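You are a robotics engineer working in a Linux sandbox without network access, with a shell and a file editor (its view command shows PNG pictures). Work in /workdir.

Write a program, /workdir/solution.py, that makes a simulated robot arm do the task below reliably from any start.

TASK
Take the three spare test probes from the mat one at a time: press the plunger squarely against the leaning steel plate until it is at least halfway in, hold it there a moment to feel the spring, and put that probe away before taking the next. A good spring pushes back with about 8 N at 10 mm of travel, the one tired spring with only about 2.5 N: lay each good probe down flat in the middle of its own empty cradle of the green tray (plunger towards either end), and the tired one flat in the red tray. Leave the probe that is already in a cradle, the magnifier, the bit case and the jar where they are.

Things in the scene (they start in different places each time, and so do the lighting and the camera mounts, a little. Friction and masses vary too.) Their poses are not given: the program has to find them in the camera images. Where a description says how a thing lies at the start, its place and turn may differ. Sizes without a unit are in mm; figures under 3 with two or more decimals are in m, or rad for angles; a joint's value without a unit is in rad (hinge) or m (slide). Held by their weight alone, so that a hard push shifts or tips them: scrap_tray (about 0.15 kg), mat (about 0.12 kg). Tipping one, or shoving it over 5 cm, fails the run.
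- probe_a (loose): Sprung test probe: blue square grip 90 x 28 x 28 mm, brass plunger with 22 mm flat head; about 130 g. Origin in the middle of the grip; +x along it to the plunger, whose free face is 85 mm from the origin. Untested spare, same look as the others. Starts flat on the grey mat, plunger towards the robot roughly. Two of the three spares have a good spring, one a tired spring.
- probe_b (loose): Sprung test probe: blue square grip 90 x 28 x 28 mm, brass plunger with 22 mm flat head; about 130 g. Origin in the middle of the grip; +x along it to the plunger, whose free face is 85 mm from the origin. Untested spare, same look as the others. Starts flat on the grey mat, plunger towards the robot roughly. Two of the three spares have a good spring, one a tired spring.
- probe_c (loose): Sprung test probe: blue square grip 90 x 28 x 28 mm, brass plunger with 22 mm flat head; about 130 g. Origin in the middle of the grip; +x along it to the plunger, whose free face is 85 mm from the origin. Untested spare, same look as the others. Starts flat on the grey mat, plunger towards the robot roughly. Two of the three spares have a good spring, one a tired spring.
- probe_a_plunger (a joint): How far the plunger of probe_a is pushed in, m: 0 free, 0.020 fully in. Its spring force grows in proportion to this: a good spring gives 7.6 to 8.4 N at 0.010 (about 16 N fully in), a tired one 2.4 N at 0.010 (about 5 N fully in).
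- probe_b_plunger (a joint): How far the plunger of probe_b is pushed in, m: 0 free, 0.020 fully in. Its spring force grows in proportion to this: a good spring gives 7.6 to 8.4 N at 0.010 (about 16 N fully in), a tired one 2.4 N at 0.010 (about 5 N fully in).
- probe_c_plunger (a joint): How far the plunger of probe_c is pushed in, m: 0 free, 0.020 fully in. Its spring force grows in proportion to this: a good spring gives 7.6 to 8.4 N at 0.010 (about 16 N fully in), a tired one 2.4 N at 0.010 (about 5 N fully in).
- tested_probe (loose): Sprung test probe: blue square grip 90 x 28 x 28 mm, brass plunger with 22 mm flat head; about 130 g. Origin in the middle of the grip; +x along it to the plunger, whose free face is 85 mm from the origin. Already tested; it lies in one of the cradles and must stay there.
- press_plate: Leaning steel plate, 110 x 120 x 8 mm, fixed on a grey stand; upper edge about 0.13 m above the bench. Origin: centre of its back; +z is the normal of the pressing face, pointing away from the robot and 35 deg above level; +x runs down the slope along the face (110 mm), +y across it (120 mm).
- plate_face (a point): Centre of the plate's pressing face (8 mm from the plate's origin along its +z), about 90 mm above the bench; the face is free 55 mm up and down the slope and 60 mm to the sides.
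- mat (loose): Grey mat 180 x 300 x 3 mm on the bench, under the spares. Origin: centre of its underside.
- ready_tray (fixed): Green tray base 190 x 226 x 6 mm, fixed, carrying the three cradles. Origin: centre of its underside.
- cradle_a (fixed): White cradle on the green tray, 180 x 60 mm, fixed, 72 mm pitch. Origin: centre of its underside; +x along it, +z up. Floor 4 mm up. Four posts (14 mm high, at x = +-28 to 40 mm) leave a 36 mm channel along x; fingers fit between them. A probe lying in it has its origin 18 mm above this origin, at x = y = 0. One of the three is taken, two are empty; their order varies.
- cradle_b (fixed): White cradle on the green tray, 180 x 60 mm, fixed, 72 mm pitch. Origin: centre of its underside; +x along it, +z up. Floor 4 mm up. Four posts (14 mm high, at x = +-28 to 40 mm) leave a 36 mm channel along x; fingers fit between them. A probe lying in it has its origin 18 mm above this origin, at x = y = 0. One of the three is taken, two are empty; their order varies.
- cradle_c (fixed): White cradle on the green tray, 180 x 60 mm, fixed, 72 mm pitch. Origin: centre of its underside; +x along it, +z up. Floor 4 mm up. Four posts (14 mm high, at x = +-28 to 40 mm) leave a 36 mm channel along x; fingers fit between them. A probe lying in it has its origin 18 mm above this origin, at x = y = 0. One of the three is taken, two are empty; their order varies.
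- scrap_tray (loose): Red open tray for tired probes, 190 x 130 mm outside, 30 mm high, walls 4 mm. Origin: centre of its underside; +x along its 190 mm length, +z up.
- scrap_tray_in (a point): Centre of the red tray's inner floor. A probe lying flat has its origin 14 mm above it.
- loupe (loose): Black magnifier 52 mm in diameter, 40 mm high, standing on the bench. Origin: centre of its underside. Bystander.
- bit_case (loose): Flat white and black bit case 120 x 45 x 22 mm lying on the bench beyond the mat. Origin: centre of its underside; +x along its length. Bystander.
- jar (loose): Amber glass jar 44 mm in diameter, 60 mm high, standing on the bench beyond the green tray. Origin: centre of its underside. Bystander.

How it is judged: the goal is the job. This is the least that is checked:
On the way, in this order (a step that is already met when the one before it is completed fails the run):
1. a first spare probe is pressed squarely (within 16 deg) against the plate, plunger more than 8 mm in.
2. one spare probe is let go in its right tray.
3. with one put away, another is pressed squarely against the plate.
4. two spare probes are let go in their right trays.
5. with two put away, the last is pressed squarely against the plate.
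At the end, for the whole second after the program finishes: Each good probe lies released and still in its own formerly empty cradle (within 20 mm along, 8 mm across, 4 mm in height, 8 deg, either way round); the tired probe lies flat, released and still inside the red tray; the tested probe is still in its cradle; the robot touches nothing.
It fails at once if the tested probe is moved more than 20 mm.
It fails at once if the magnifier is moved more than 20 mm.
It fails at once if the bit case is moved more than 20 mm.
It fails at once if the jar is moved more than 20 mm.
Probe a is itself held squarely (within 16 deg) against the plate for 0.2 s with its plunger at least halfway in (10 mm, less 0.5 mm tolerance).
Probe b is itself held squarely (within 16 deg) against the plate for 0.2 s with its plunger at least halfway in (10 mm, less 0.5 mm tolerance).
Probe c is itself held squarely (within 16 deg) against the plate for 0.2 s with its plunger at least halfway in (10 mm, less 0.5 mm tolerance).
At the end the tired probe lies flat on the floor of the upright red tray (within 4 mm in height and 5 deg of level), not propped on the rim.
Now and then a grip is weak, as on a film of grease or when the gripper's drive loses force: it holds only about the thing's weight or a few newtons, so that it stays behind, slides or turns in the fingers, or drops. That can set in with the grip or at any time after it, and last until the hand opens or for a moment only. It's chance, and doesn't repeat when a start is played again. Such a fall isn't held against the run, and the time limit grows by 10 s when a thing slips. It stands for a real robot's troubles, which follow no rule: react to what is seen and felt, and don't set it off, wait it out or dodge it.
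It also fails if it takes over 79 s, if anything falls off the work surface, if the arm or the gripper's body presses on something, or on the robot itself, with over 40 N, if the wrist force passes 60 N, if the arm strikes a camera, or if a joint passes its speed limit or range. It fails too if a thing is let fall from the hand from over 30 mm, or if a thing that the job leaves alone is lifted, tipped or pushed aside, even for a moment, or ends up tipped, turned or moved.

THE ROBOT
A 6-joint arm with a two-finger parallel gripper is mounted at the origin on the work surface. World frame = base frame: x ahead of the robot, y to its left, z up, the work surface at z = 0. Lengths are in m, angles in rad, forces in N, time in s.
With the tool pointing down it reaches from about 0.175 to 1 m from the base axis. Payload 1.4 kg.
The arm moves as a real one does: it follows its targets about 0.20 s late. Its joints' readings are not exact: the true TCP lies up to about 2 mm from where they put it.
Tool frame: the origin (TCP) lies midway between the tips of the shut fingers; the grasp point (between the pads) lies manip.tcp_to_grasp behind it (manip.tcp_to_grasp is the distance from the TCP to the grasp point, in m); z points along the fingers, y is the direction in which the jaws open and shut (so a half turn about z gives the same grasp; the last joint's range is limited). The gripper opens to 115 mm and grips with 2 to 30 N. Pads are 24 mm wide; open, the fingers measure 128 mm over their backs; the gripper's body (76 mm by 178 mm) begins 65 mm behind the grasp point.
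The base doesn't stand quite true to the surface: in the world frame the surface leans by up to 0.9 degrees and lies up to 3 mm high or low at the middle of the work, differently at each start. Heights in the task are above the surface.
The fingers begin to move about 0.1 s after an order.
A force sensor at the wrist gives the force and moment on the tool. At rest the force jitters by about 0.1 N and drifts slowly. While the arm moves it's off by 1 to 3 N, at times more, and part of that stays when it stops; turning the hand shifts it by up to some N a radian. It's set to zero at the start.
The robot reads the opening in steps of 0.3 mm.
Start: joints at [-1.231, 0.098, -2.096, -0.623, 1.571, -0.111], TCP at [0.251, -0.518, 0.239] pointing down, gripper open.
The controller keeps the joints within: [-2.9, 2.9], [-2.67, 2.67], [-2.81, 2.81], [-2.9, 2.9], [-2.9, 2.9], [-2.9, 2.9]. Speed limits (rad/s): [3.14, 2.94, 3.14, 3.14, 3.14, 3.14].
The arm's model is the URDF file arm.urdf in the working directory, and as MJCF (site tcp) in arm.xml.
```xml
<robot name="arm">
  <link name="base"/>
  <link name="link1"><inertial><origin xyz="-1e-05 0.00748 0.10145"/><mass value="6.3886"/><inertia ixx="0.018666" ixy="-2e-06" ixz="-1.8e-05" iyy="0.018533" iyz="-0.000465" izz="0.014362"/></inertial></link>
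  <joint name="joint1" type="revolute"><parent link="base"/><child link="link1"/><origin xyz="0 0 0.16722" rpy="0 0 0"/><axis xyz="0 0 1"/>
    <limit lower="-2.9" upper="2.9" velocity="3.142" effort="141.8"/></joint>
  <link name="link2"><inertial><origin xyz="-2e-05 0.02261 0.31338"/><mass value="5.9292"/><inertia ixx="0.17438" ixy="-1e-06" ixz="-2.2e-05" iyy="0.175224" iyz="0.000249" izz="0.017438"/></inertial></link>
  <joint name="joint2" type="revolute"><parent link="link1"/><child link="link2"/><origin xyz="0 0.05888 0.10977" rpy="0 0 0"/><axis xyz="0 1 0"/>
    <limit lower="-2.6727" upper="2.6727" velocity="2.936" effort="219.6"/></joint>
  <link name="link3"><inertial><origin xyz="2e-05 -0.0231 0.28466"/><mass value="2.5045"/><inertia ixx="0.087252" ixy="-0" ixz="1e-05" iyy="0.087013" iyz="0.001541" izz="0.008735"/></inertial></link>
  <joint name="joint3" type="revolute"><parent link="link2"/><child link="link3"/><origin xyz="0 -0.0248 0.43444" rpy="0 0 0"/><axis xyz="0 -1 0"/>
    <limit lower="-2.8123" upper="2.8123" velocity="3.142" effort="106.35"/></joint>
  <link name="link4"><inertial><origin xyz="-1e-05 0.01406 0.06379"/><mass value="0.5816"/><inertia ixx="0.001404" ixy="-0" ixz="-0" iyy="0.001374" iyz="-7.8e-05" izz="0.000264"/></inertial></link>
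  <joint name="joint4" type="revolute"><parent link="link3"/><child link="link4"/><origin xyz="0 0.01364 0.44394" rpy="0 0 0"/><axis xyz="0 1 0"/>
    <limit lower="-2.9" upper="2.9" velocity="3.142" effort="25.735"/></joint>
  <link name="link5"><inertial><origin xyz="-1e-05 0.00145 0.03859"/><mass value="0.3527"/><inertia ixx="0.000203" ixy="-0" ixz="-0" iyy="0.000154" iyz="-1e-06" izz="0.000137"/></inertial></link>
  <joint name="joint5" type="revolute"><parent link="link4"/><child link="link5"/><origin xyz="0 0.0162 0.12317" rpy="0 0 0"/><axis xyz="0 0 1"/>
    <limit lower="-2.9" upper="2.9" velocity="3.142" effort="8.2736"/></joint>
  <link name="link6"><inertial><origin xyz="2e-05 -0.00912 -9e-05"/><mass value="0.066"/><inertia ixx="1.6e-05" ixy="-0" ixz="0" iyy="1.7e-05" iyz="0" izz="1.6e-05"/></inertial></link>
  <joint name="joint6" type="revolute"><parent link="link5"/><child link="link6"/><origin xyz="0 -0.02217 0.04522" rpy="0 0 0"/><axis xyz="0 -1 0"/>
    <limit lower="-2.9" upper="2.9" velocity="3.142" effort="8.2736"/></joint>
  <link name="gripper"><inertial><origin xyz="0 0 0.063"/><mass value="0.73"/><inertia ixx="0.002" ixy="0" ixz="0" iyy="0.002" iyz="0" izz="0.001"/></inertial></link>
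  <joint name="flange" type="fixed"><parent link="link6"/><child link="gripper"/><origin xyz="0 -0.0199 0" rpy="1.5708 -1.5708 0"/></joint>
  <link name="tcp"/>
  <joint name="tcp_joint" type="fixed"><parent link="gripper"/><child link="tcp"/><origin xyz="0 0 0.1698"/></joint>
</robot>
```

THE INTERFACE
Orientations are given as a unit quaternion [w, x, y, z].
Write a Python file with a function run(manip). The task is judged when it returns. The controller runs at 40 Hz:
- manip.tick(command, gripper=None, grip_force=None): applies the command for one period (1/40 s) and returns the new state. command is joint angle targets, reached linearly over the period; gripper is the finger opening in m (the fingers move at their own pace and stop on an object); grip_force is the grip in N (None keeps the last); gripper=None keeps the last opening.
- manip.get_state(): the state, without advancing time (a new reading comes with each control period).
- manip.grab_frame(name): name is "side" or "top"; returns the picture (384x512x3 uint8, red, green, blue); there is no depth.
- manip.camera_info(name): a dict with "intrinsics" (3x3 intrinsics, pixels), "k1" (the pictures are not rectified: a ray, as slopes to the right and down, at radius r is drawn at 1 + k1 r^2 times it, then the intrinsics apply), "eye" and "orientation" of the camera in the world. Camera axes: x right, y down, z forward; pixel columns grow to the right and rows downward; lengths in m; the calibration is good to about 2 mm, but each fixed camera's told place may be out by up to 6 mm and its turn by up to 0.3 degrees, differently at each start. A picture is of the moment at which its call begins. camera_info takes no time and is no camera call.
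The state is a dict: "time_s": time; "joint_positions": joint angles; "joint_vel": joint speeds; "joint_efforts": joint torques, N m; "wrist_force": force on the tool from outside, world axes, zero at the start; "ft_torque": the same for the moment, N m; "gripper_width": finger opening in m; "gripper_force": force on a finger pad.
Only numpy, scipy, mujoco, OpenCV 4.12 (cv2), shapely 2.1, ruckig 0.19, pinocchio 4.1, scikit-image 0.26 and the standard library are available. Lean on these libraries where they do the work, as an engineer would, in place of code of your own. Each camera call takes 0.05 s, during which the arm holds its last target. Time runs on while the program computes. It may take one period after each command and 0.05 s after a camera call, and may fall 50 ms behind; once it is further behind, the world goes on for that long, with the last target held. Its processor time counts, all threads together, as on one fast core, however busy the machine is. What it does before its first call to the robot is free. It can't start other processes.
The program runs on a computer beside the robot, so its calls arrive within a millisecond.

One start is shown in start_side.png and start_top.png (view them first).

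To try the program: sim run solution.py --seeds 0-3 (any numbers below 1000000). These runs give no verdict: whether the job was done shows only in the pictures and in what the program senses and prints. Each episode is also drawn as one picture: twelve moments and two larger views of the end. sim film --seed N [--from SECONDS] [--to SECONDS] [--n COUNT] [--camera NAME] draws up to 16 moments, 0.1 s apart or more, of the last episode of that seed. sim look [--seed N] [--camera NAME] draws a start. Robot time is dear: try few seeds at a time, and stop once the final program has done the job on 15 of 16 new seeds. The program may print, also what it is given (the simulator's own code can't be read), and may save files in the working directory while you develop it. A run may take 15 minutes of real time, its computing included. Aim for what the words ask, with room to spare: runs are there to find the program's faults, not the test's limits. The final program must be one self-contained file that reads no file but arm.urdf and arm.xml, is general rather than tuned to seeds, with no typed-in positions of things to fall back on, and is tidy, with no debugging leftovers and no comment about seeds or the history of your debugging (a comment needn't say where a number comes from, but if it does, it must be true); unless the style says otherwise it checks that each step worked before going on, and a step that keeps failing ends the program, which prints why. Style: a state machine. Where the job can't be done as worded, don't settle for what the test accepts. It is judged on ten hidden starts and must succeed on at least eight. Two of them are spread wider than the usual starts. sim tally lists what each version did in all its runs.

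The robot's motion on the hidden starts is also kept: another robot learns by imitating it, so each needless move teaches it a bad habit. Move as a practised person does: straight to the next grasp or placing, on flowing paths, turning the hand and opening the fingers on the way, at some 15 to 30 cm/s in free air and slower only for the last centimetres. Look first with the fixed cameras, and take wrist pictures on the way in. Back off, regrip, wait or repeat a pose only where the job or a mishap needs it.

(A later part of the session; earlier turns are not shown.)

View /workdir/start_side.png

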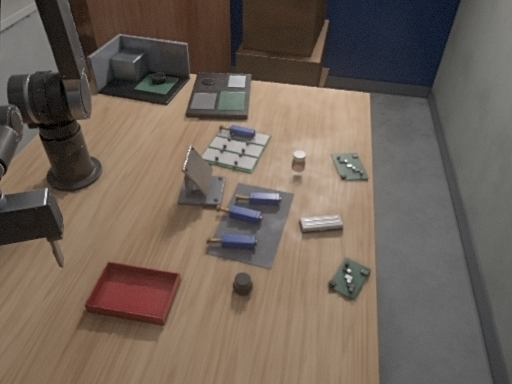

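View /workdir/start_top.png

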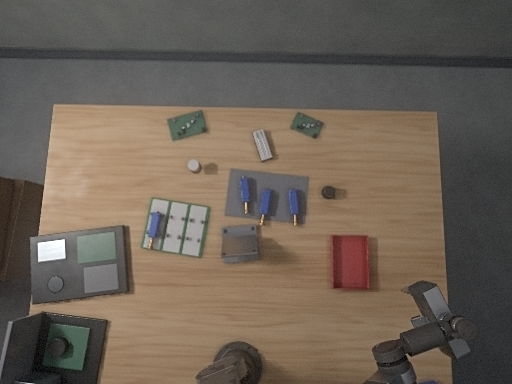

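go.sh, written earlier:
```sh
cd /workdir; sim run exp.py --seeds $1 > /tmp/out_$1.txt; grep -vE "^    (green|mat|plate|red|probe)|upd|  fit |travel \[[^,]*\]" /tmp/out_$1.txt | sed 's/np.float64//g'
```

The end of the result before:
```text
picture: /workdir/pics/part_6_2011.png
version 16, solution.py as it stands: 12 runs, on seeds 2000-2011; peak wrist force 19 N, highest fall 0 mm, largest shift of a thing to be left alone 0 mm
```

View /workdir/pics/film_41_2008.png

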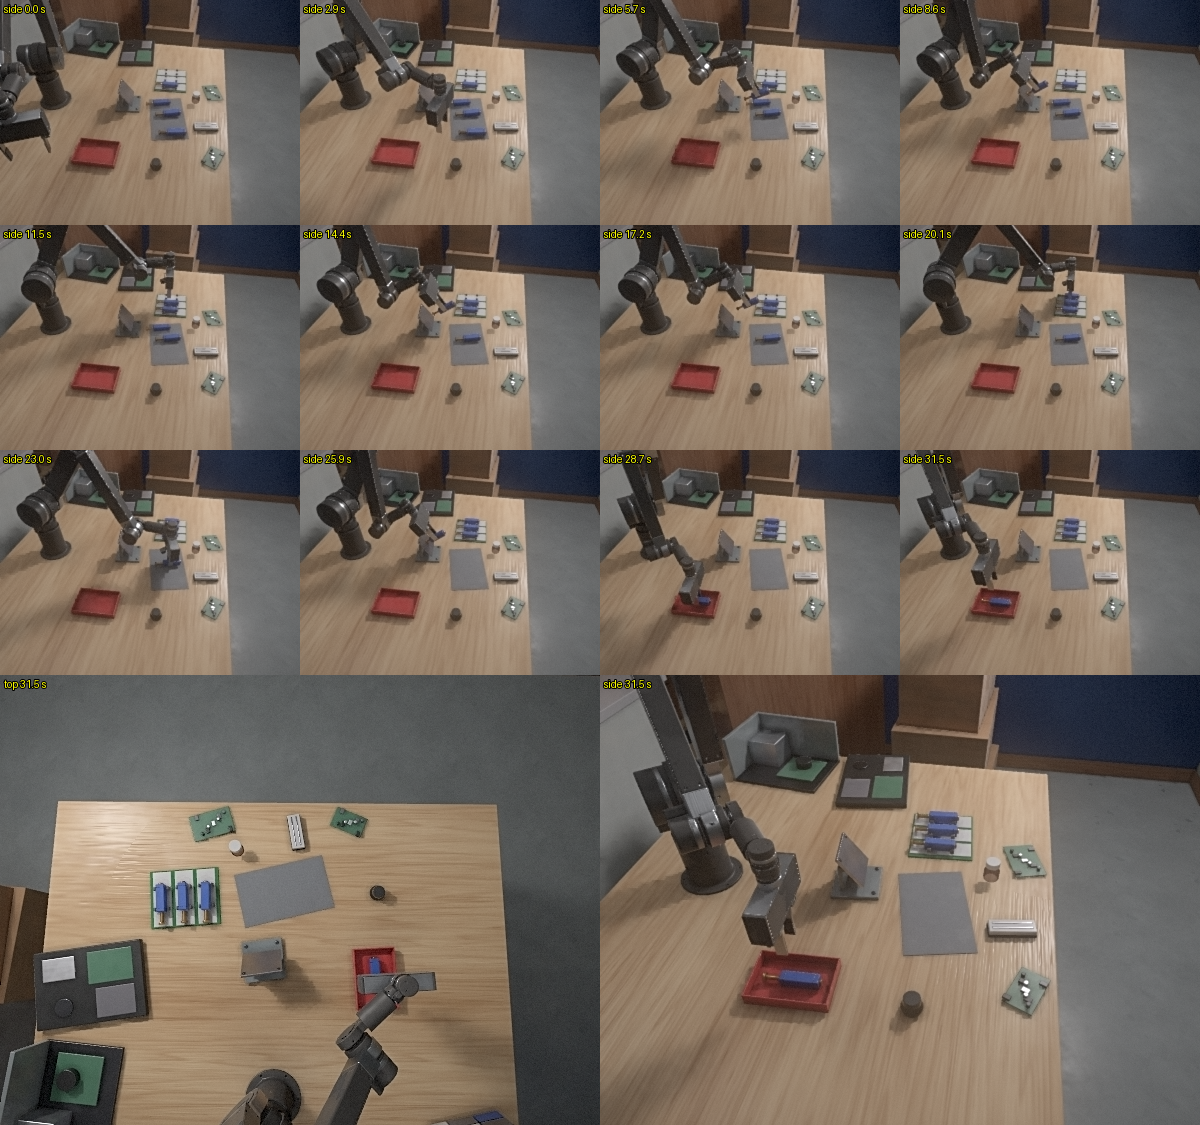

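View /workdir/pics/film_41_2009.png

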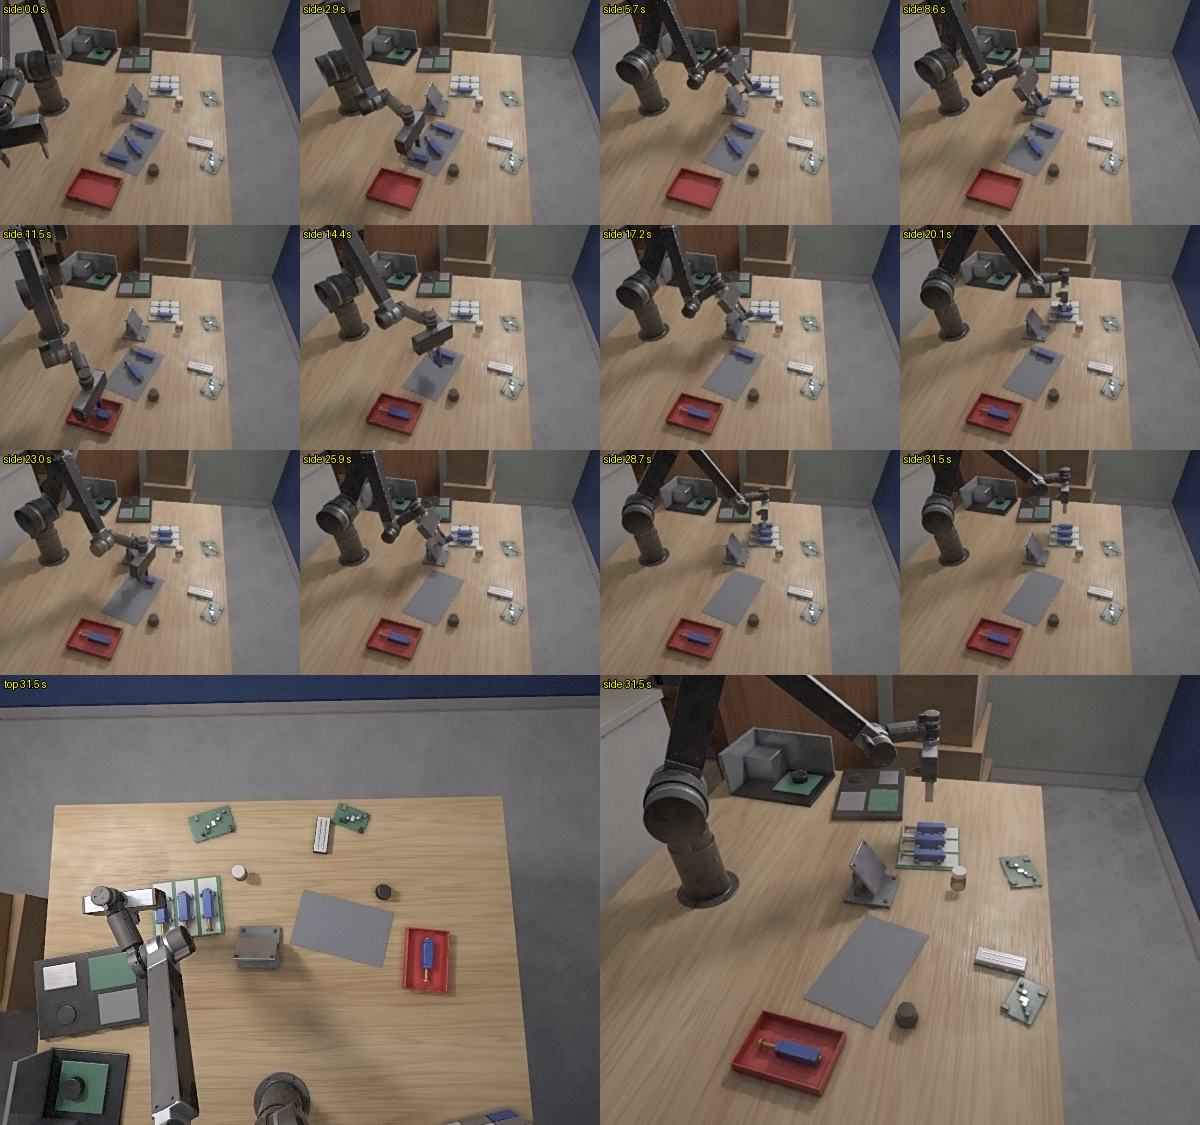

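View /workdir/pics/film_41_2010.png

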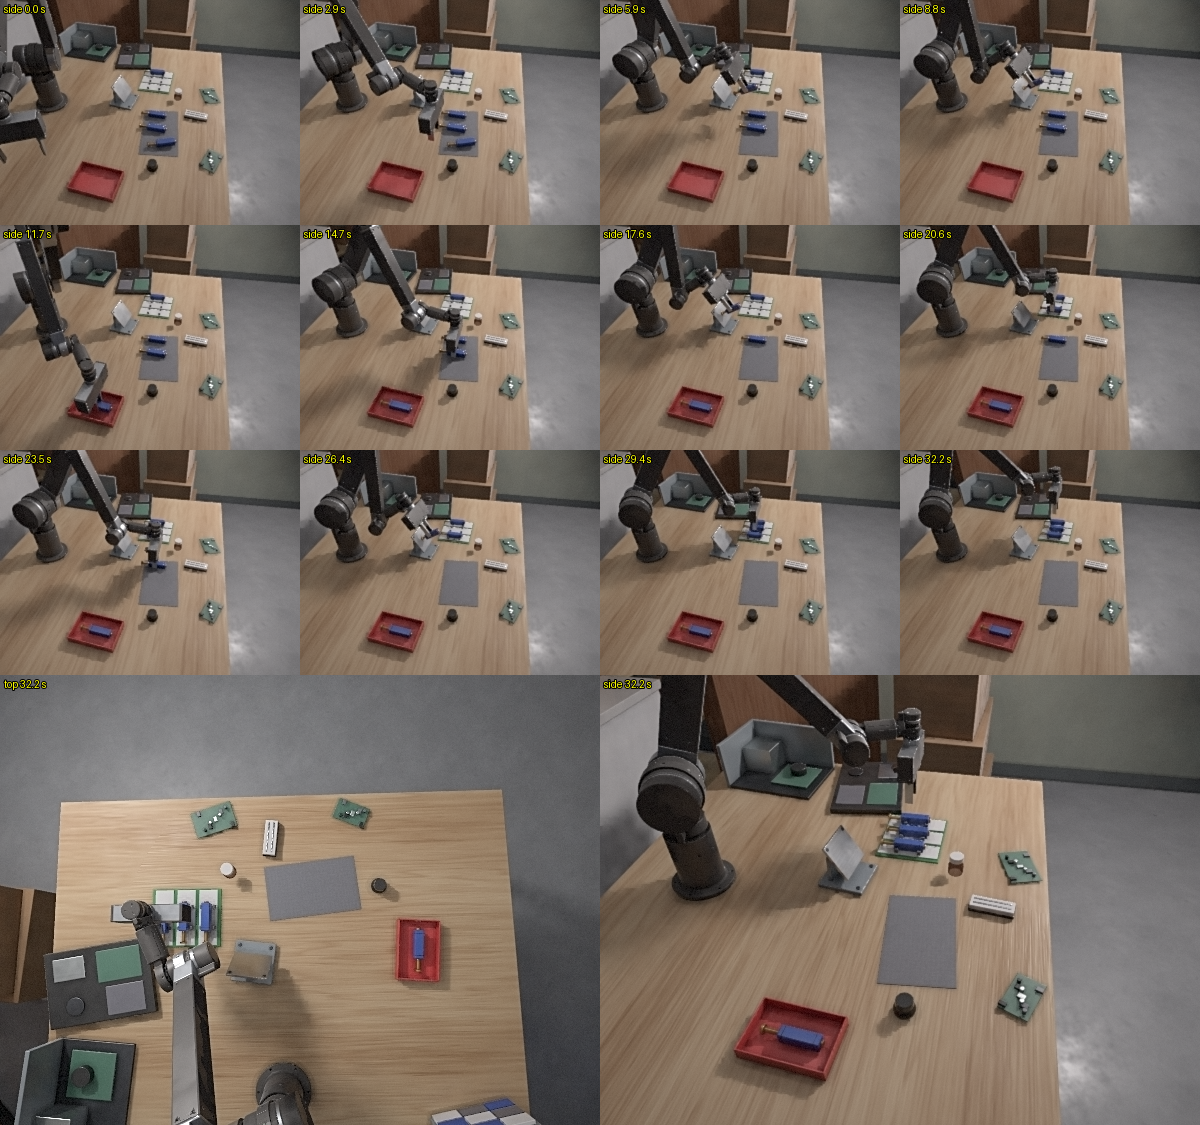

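```bash
cd /workdir && sim film --seed 2011 --from 28.6 --to 33.1 --n 4 --camera side; ls -t pics | head -1
```

View /workdir/pics/part_6_2011.png

```text
picture: /workdir/pics/part_7_2011.png
part_7_2011.png
```

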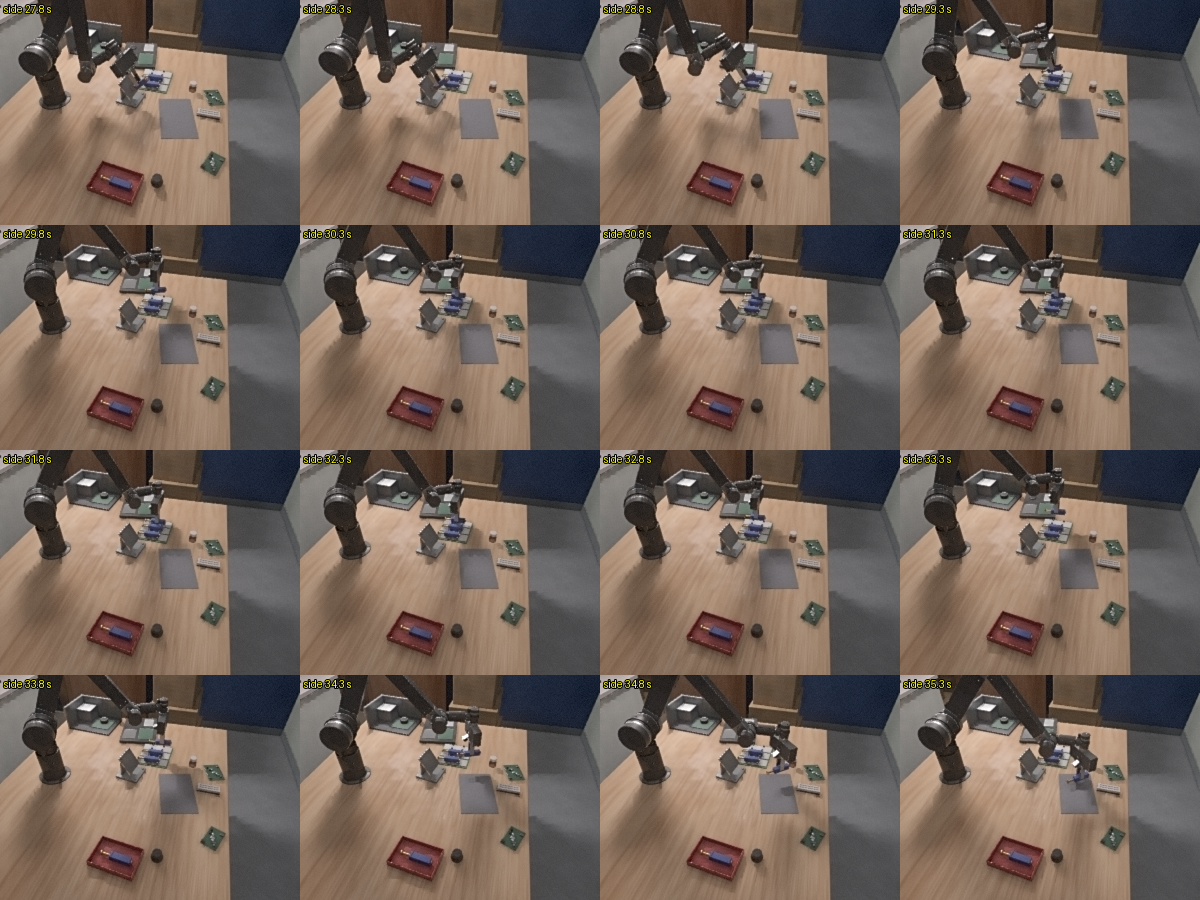

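```bash
cd /workdir && python -c "
import cv2
im=cv2.imread('pics/part_7_2011.png'); print(im.shape)
"; sim film --seed 2011 --from 29.8 --to 29.9 --n 1 --camera side;  sim film --seed 2011 --from 30.2 --to 30.3 --n 1 --camera side; sim film --seed 2011 --from 40.1 --to 40.2 --n 1 --camera side; sim film --seed 2011 --from 30.2 --to 30.3 --n 1 --camera top
```

View /workdir/pics/part_7_2011.png

```text
(900, 1200, 3)
picture: /workdir/pics/part_8_2011.png
picture: /workdir/pics/part_9_2011.png
picture: /workdir/pics/part_10_2011.png
picture: /workdir/pics/part_11_2011.png
```

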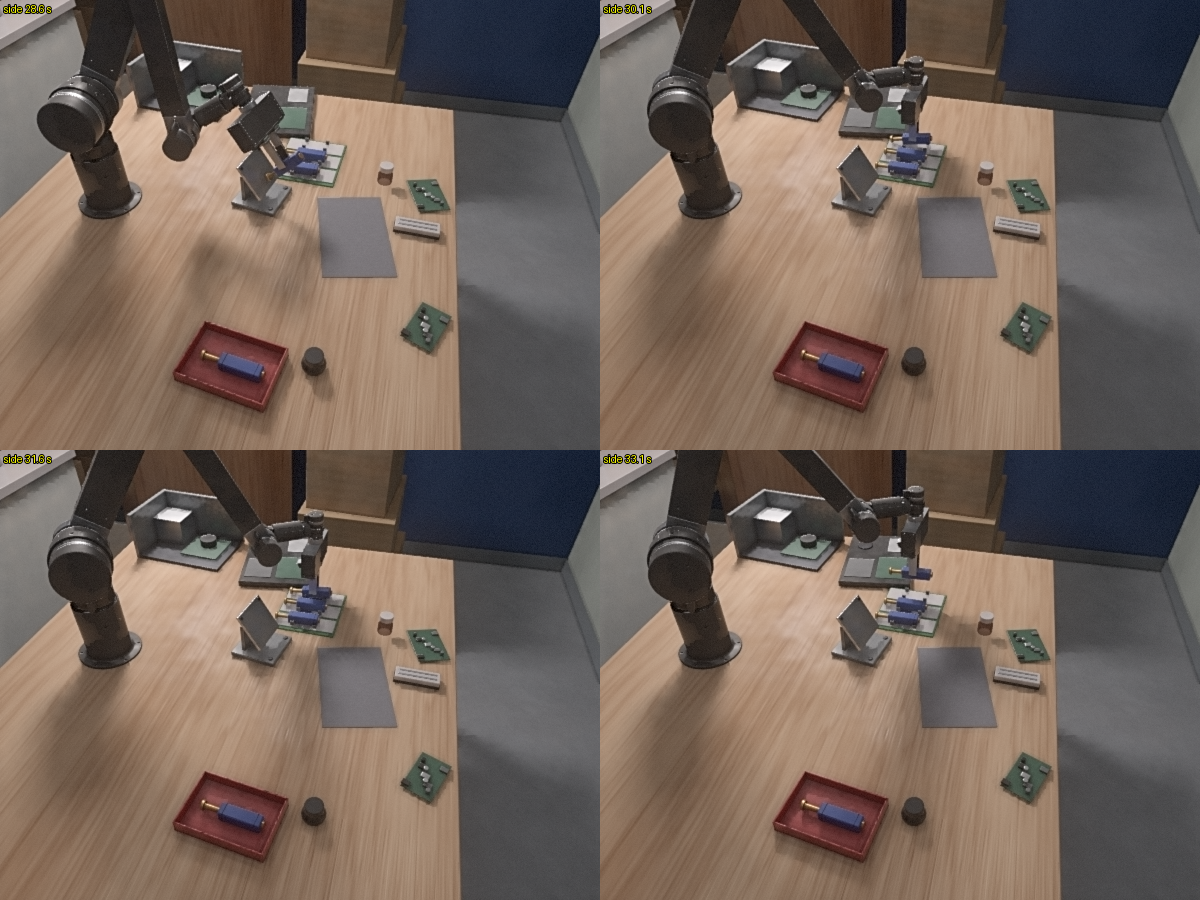

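```bash
cd /workdir && sh dev/go.sh 2011; grep -E "upd|fit " /tmp/out_2011.txt | sed 's/np.float64//g' | tail -32; python -c "
import cv2,numpy as np
ims=[cv2.imread(f'pics/part_{i}_2011.png') for i in (8,9,10,11)]; print(ims[0].shape)
"
```

```text
seed 2011: ran (33.22 s, 0.84 s of it while the program computed)
  peaks (forces smoothed over 0.04 s; joint_speed as a share of its limit): {'wrist_N': 11.32, 'joint_speed': 0.45}
  printed:
      shifts [ 3.5 -2.5  3.5  2.5 -5.3  0. ]
      press tired onset 2.3 travel 14.3 push 3.30 misfit 0.20
      shifts [-2.  -1.5  2.   1.  -0.3  0.3]
      8.3 s  spare 3: 3.3 N at 14 mm: tired
      touch above 0.5 mm
     12.2 s  spare 3: put away
      PLACED top [19.5 -1.8 18.  17.8 -0. ]
      shifts [-1.5 -2.   1.5  2.  -0.5  0.9]
      press good onset 1.0 travel 14.2 push 11.15 misfit 0.21
      shifts [-1.5 -0.5  0.5  1.  -0.4  0.2]
     18.9 s  spare 2: 11.1 N at 14 mm: good
      touch above 3.1 mm
     21.6 s  spare 2: put away
      PLACED top [ 0.3  0.5 24.  -1.7  0. ]
      shifts [ 0.  -1.   0.   1.   0.4  1. ]
      press good onset -0.5 travel 14.3 push 11.71 misfit 0.23
      shifts [-2.  -2.5  2.   1.5 -0.3  1. ]
     27.9 s  spare 1: 11.7 N at 14 mm: good
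      touch above 0.9 mm
     30.9 s  spare 1: put away
      PLACED side [  2.9  72.8  24.  -17.6   0. ]
    All three spares are tested and put away.
    log /workdir/logs/0.7449.pkl
seed 2011 drawn, picture: /workdir/pics/film_42_2011.png
1 run
       upd ('top', 'bench', 'green tray') [ 0.58  -0.824 -0.028] 0.2
      fit mat [0.6839 0.0072 0.     0.2363 0.    ] expl 0.44 view 0.67 warmth 0.04
       upd ('side', 'bench', 'mat') [ 1.805 -0.657 -0.002] 0.8
      fit plate [ 0.4113  0.0995  0.     -0.1484  0.    ] expl 0.55 view 1.00 warmth 0.11
       upd ('side', 'bench', 'plate') [0.016 0.214 0.017] 1.7
      fit green tray [ 0.508   0.3086  0.     -0.0311  0.    ] expl 0.52 view 0.80 warmth 0.06
       upd ('side', 'bench', 'green tray') [ 0.14   0.353 -0.002] 0.7
       upd ('held', 'bench', 'spare 3') [0. 0. 0.] 0.0
       upd ('top', 'bench', 'held') [-1.714  0.598 -0.003] 1.4
      press tired onset 2.3 travel 14.3 push 3.30 misfit 0.20
       upd ('top', 'bench', 'held') [-0.052 -0.522 -0.   ] 0.6
       upd ('held', 'bench', 'plate', 'face offset') [-0.003] 0.8
       upd ('held', 'bench') [0.] 0.2
      fit spare 3 [ 0.5263 -0.4327  0.018  -0.1131  0.    ] expl 0.92 view 1.00 warmth -0.47
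       upd ('top', 'bench', 'spare 3') [-0.361  0.238  0.018] 0.8
       upd ('held', 'bench', 'spare 2') [0. 0. 0.] 0.0
       upd ('top', 'bench', 'held') [-0.121 -0.42  -0.   ] 0.6
      press good onset 1.0 travel 14.2 push 11.15 misfit 0.21
       upd ('top', 'bench', 'held') [-0.085 -0.398 -0.   ] 0.5
       upd ('held', 'bench', 'plate', 'face offset') [-0.001] 0.6
       upd ('held', 'bench') [0.003] 1.7
      fit spare 2 [ 0.5104  0.312   0.024  -0.0287  0.    ] expl 0.92 view 1.00 warmth -0.66
       upd ('top', 'bench', 'spare 2') [-0.135 -0.075  0.001] 0.3
       upd ('held', 'bench', 'spare 1') [0. 0. 0.] 0.0
       upd ('top', 'bench', 'held') [0.108 0.021 0.   ] 0.3
      press good onset -0.5 travel 14.3 push 11.71 misfit 0.23
       upd ('top', 'bench', 'held') [-0.032 -0.517 -0.   ] 0.6
       upd ('held', 'bench', 'plate', 'face offset') [0.] 0.0
       upd ('held', 'bench') [0.001] 0.7
      fit spare 1 [ 5.147e-01  3.846e-01  2.400e-02 -4.000e-04  0.000e+00] expl 0.76 view 0.37 warmth -0.46
      fit spare 1 [ 0.5153  0.3841  0.024  -0.0443  0.    ] expl 0.74 view 1.00 warmth -0.37
       upd ('side', 'bench', 'spare 1') [-0.674 -0.018 -0.01 ] 0.5
(450, 1200, 3)
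```

```bash
cd /workdir && sim film --seed 2011 --from 29.8 --to 29.9 --n 1 --camera side; python -c "
import cv2,numpy as np
ims=[cv2.imread(f'pics/part_{i}_2011.png')[70:170,270:360] for i in (8,9,12)]
ims.append(cv2.imread('pics/part_7_2011.png')[500:600,870:960])
cv2.imwrite('/tmp/a.png',np.hstack([cv2.resize(i,None,fx=5,fy=5,interpolation=cv2.INTER_CUBIC) for i in ims]))
"
```

View /tmp/a.png

```text
picture: /workdir/pics/part_12_2011.png
```

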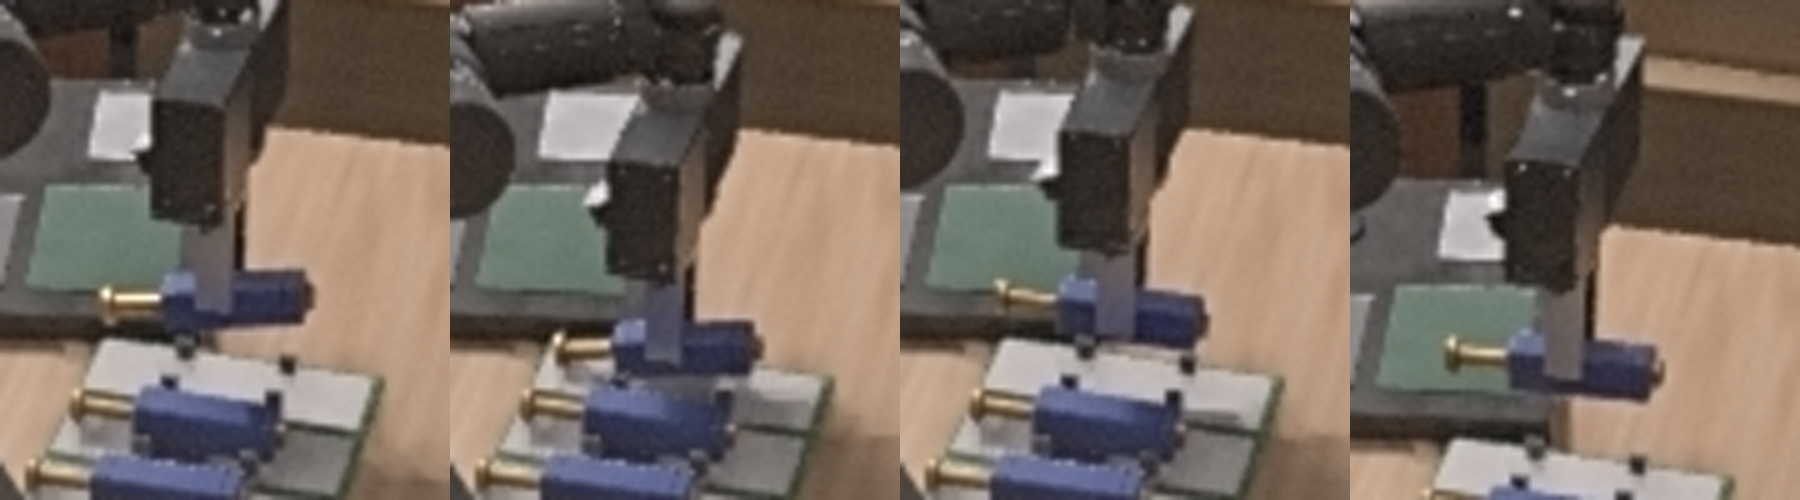

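```bash
cd /workdir && sim run solution.py --seeds 2012-2015; sim tally | tail -3
```

```text
seed 2012: ran (35.0 s, 1.02 s of it while the program computed)
  peaks (forces smoothed over 0.04 s; joint_speed as a share of its limit): {'wrist_N': 11.75, 'joint_speed': 0.46}
  printed:
      7.5 s  spare 3: 11.7 N at 15 mm: good
     11.0 s  spare 3: put away
     16.7 s  spare 1: 3.5 N at 15 mm: tired
     19.7 s  spare 1: put away
     25.6 s  spare 2: 11.3 N at 14 mm: good
     29.1 s  spare 2: put away
     30.1 s  spare 2: does not lie right
    All three spares are tested and put away.
seed 2013: ran (32.31 s, 0.93 s of it while the program computed)
  peaks (forces smoothed over 0.04 s; joint_speed as a share of its limit): {'wrist_N': 12.33, 'joint_speed': 0.44}
  printed:
      8.0 s  spare 2: 11.3 N at 14 mm: good
     11.0 s  spare 2: put away
     16.6 s  spare 1: 3.5 N at 14 mm: tired
     20.0 s  spare 1: put away
     26.6 s  spare 3: 11.9 N at 15 mm: good
     30.0 s  spare 3: put away
    All three spares are tested and put away.
seed 2014: ran (31.43 s, 0.81 s of it while the program computed)
  peaks (forces smoothed over 0.04 s; joint_speed as a share of its limit): {'wrist_N': 11.49, 'joint_speed': 0.49}
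  printed:
      7.7 s  spare 3: 3.6 N at 15 mm: tired
     11.4 s  spare 3: put away
     17.5 s  spare 2: 11.2 N at 14 mm: good
     20.4 s  spare 2: put away
     26.0 s  spare 1: 11.9 N at 14 mm: good
     29.1 s  spare 1: put away
    All three spares are tested and put away.
seed 2015: ran (31.6 s, 1.02 s of it while the program computed)
  peaks (forces smoothed over 0.04 s; joint_speed as a share of its limit): {'wrist_N': 11.75, 'joint_speed': 0.42}
  printed:
      8.1 s  spare 3: 3.6 N at 15 mm: tired
     11.2 s  spare 3: put away
     17.1 s  spare 2: 11.1 N at 14 mm: good
     20.3 s  spare 2: put away
     26.0 s  spare 1: 11.7 N at 14 mm: good
     29.3 s  spare 1: put away
    All three spares are tested and put away.
seed 2012 drawn, picture: /workdir/pics/film_46_2012.png
seed 2013 drawn, picture: /workdir/pics/film_46_2013.png
seed 2014 drawn, picture: /workdir/pics/film_46_2014.png
seed 2015 drawn, picture: /workdir/pics/film_46_2015.png
4 run
version 15, exp.py: 1 runs, on seeds 1002; peak wrist force 13 N, highest fall 0 mm, largest shift of a thing to be left alone 0 mm
version 16, solution.py as it stands: 16 runs, on seeds 2000-2015; peak wrist force 19 N, highest fall 0 mm, largest shift of a thing to be left alone 0 mm
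version 17, exp.py: 1 runs, on seeds 2011; peak wrist force 11 N, highest fall 0 mm, largest shift of a thing to be left alone 0 mm
```

View /workdir/pics/film_46_2012.png

View /workdir/pics/film_46_2013.png

View /workdir/pics/film_46_2014.png

View /workdir/pics/film_46_2015.png

```bash
cd /workdir && sim film --seed 2012 --from 28.5 --to 30.0 --n 4 --camera side
```

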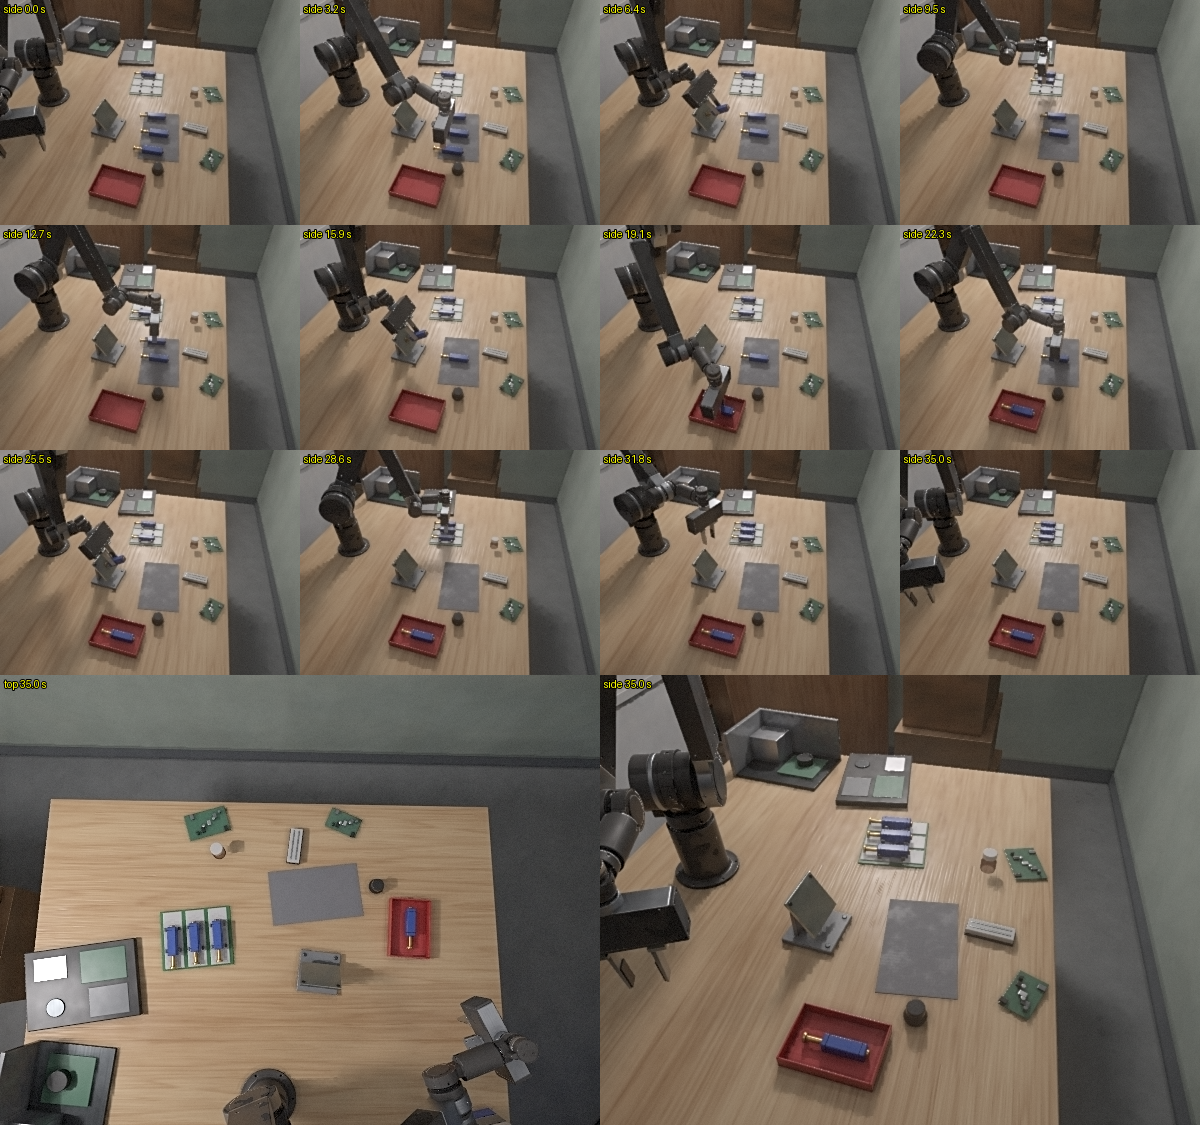

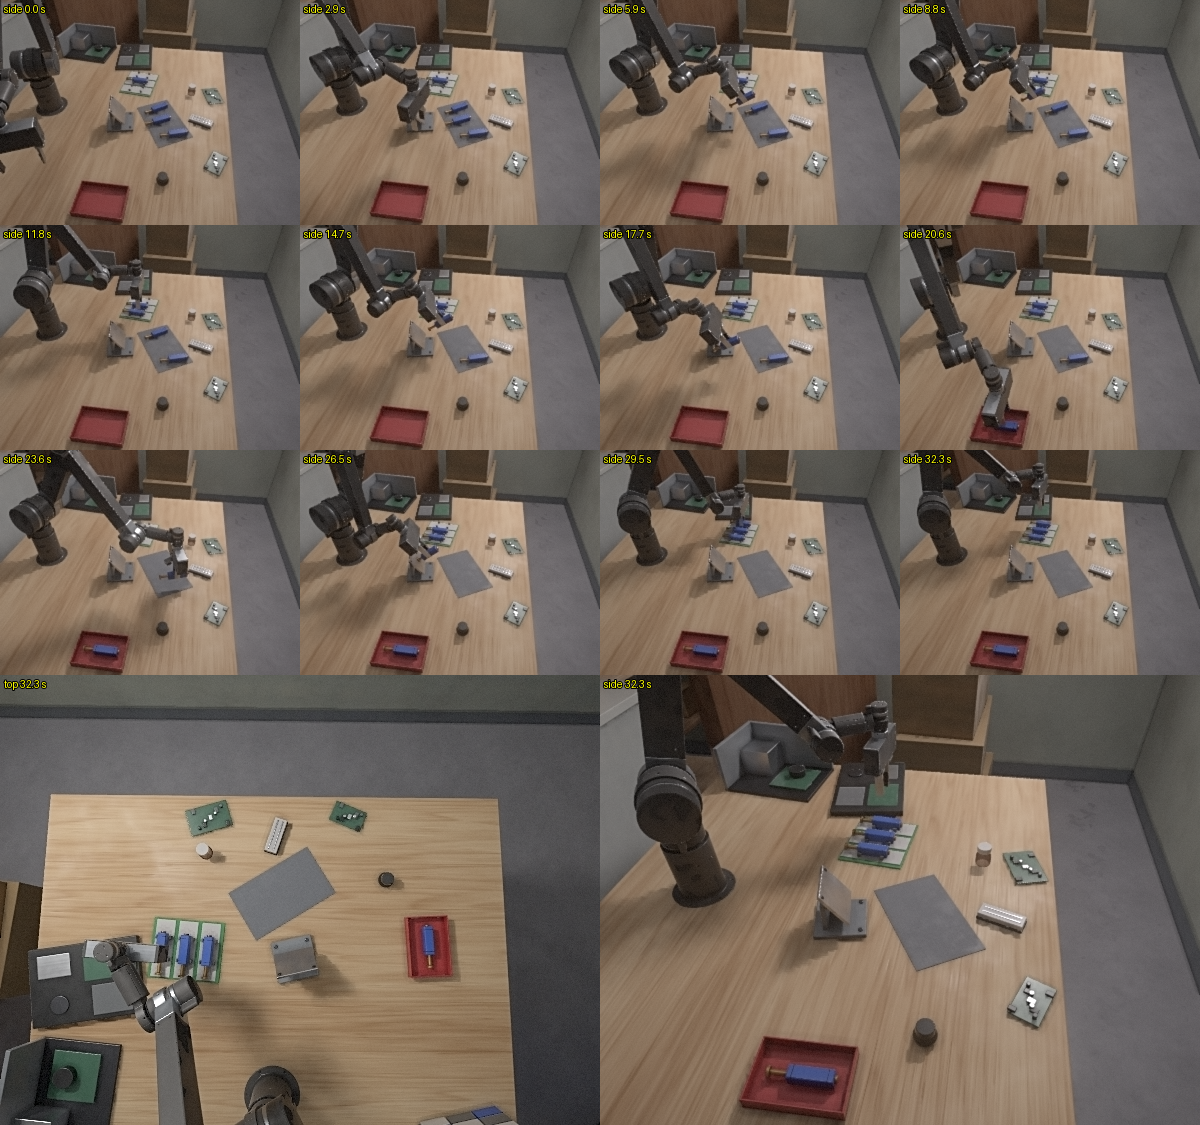

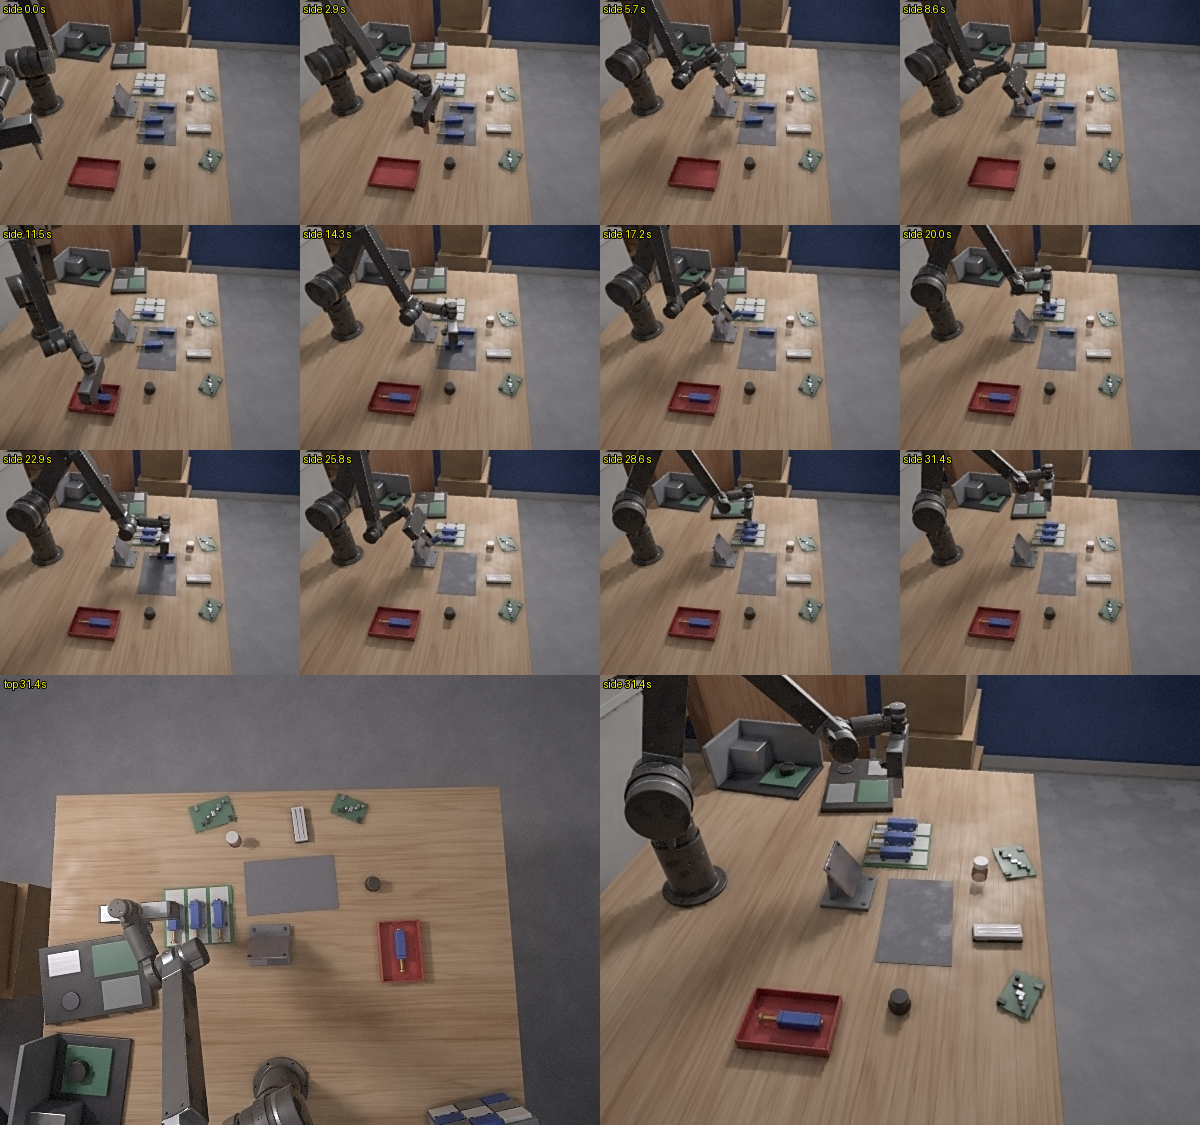

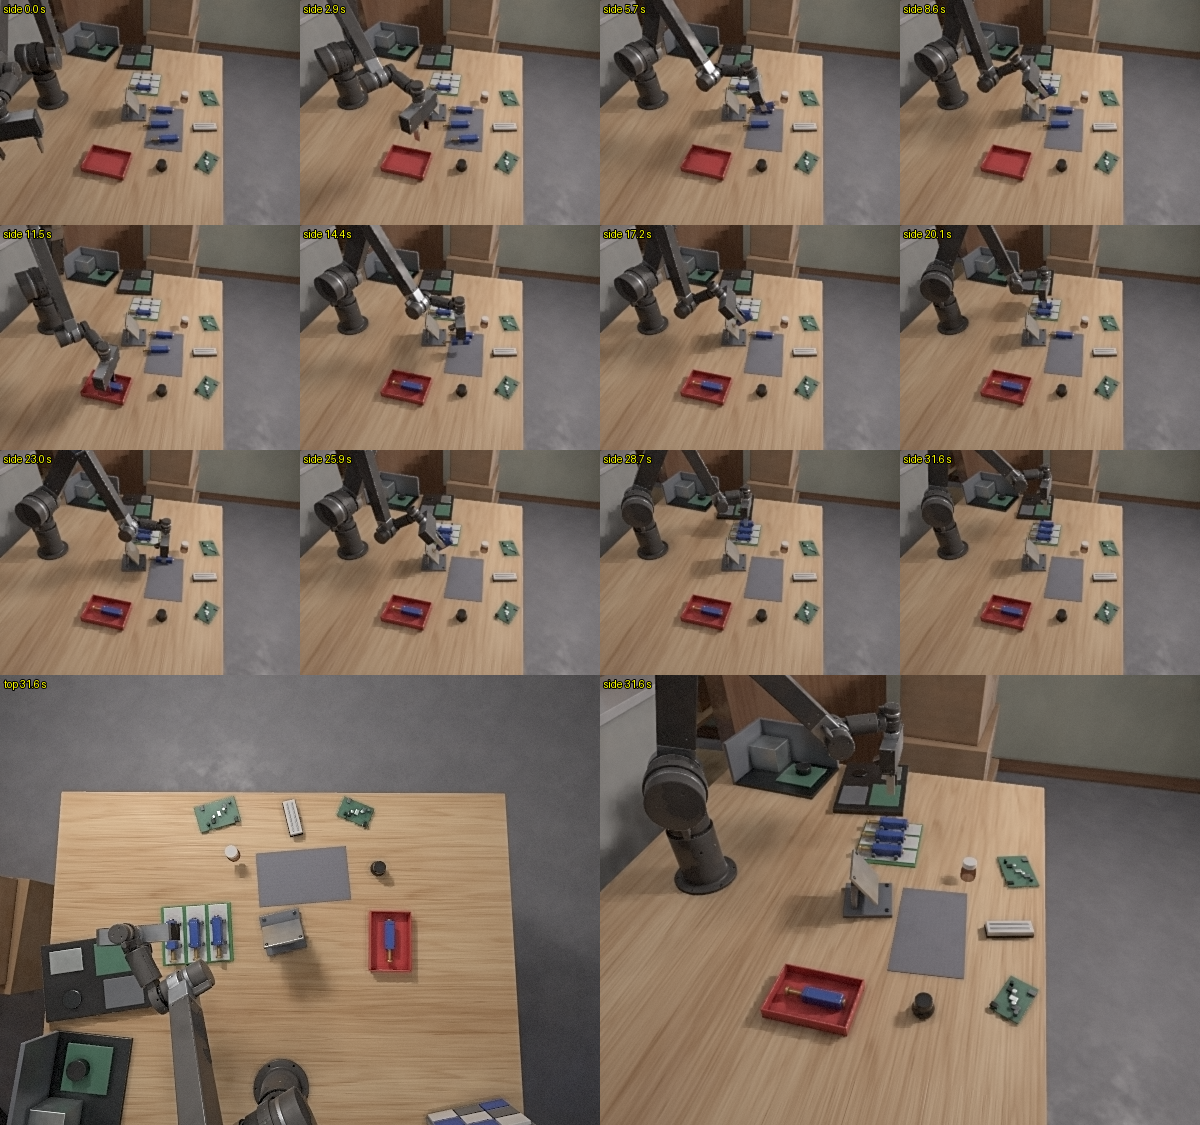

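```text
picture: /workdir/pics/part_13_2012.png
```

```bash
cd /workdir && python - <<'E'
import ast,re,collections
s=open('solution.py').read(); t=ast.parse(s)
words=collections.Counter(re.findall(r'[A-Za-z_]\w*',s))
names={n.name for n in ast.walk(t) if isinstance(n,(ast.FunctionDef,ast.ClassDef))}
names|={n.id for n in ast.walk(t) if isinstance(n,ast.Name) and isinstance(n.ctx,ast.Store)}
names|={n.attr for n in ast.walk(t) if isinstance(n,ast.Attribute) and isinstance(n.ctx,ast.Store)}
names|={(a.asname or a.name) for n in ast.walk(t) if isinstance(n,(ast.Import,ast.ImportFrom)) for a in n.names}
print('used once:',[n for n in names if words[n]==1])
E
grep -niE "seed|debug|open\(|pickle|urdf" solution.py; wc -l solution.py; sim tally | grep stands
```

```text
used once: ['__call__']
530:        self.model = pin.buildModelFromUrdf("arm.urdf")
1277 solution.py
version 16, solution.py as it stands: 16 runs, on seeds 2000-2015; peak wrist force 19 N, highest fall 0 mm, largest shift of a thing to be left alone 0 mm
```

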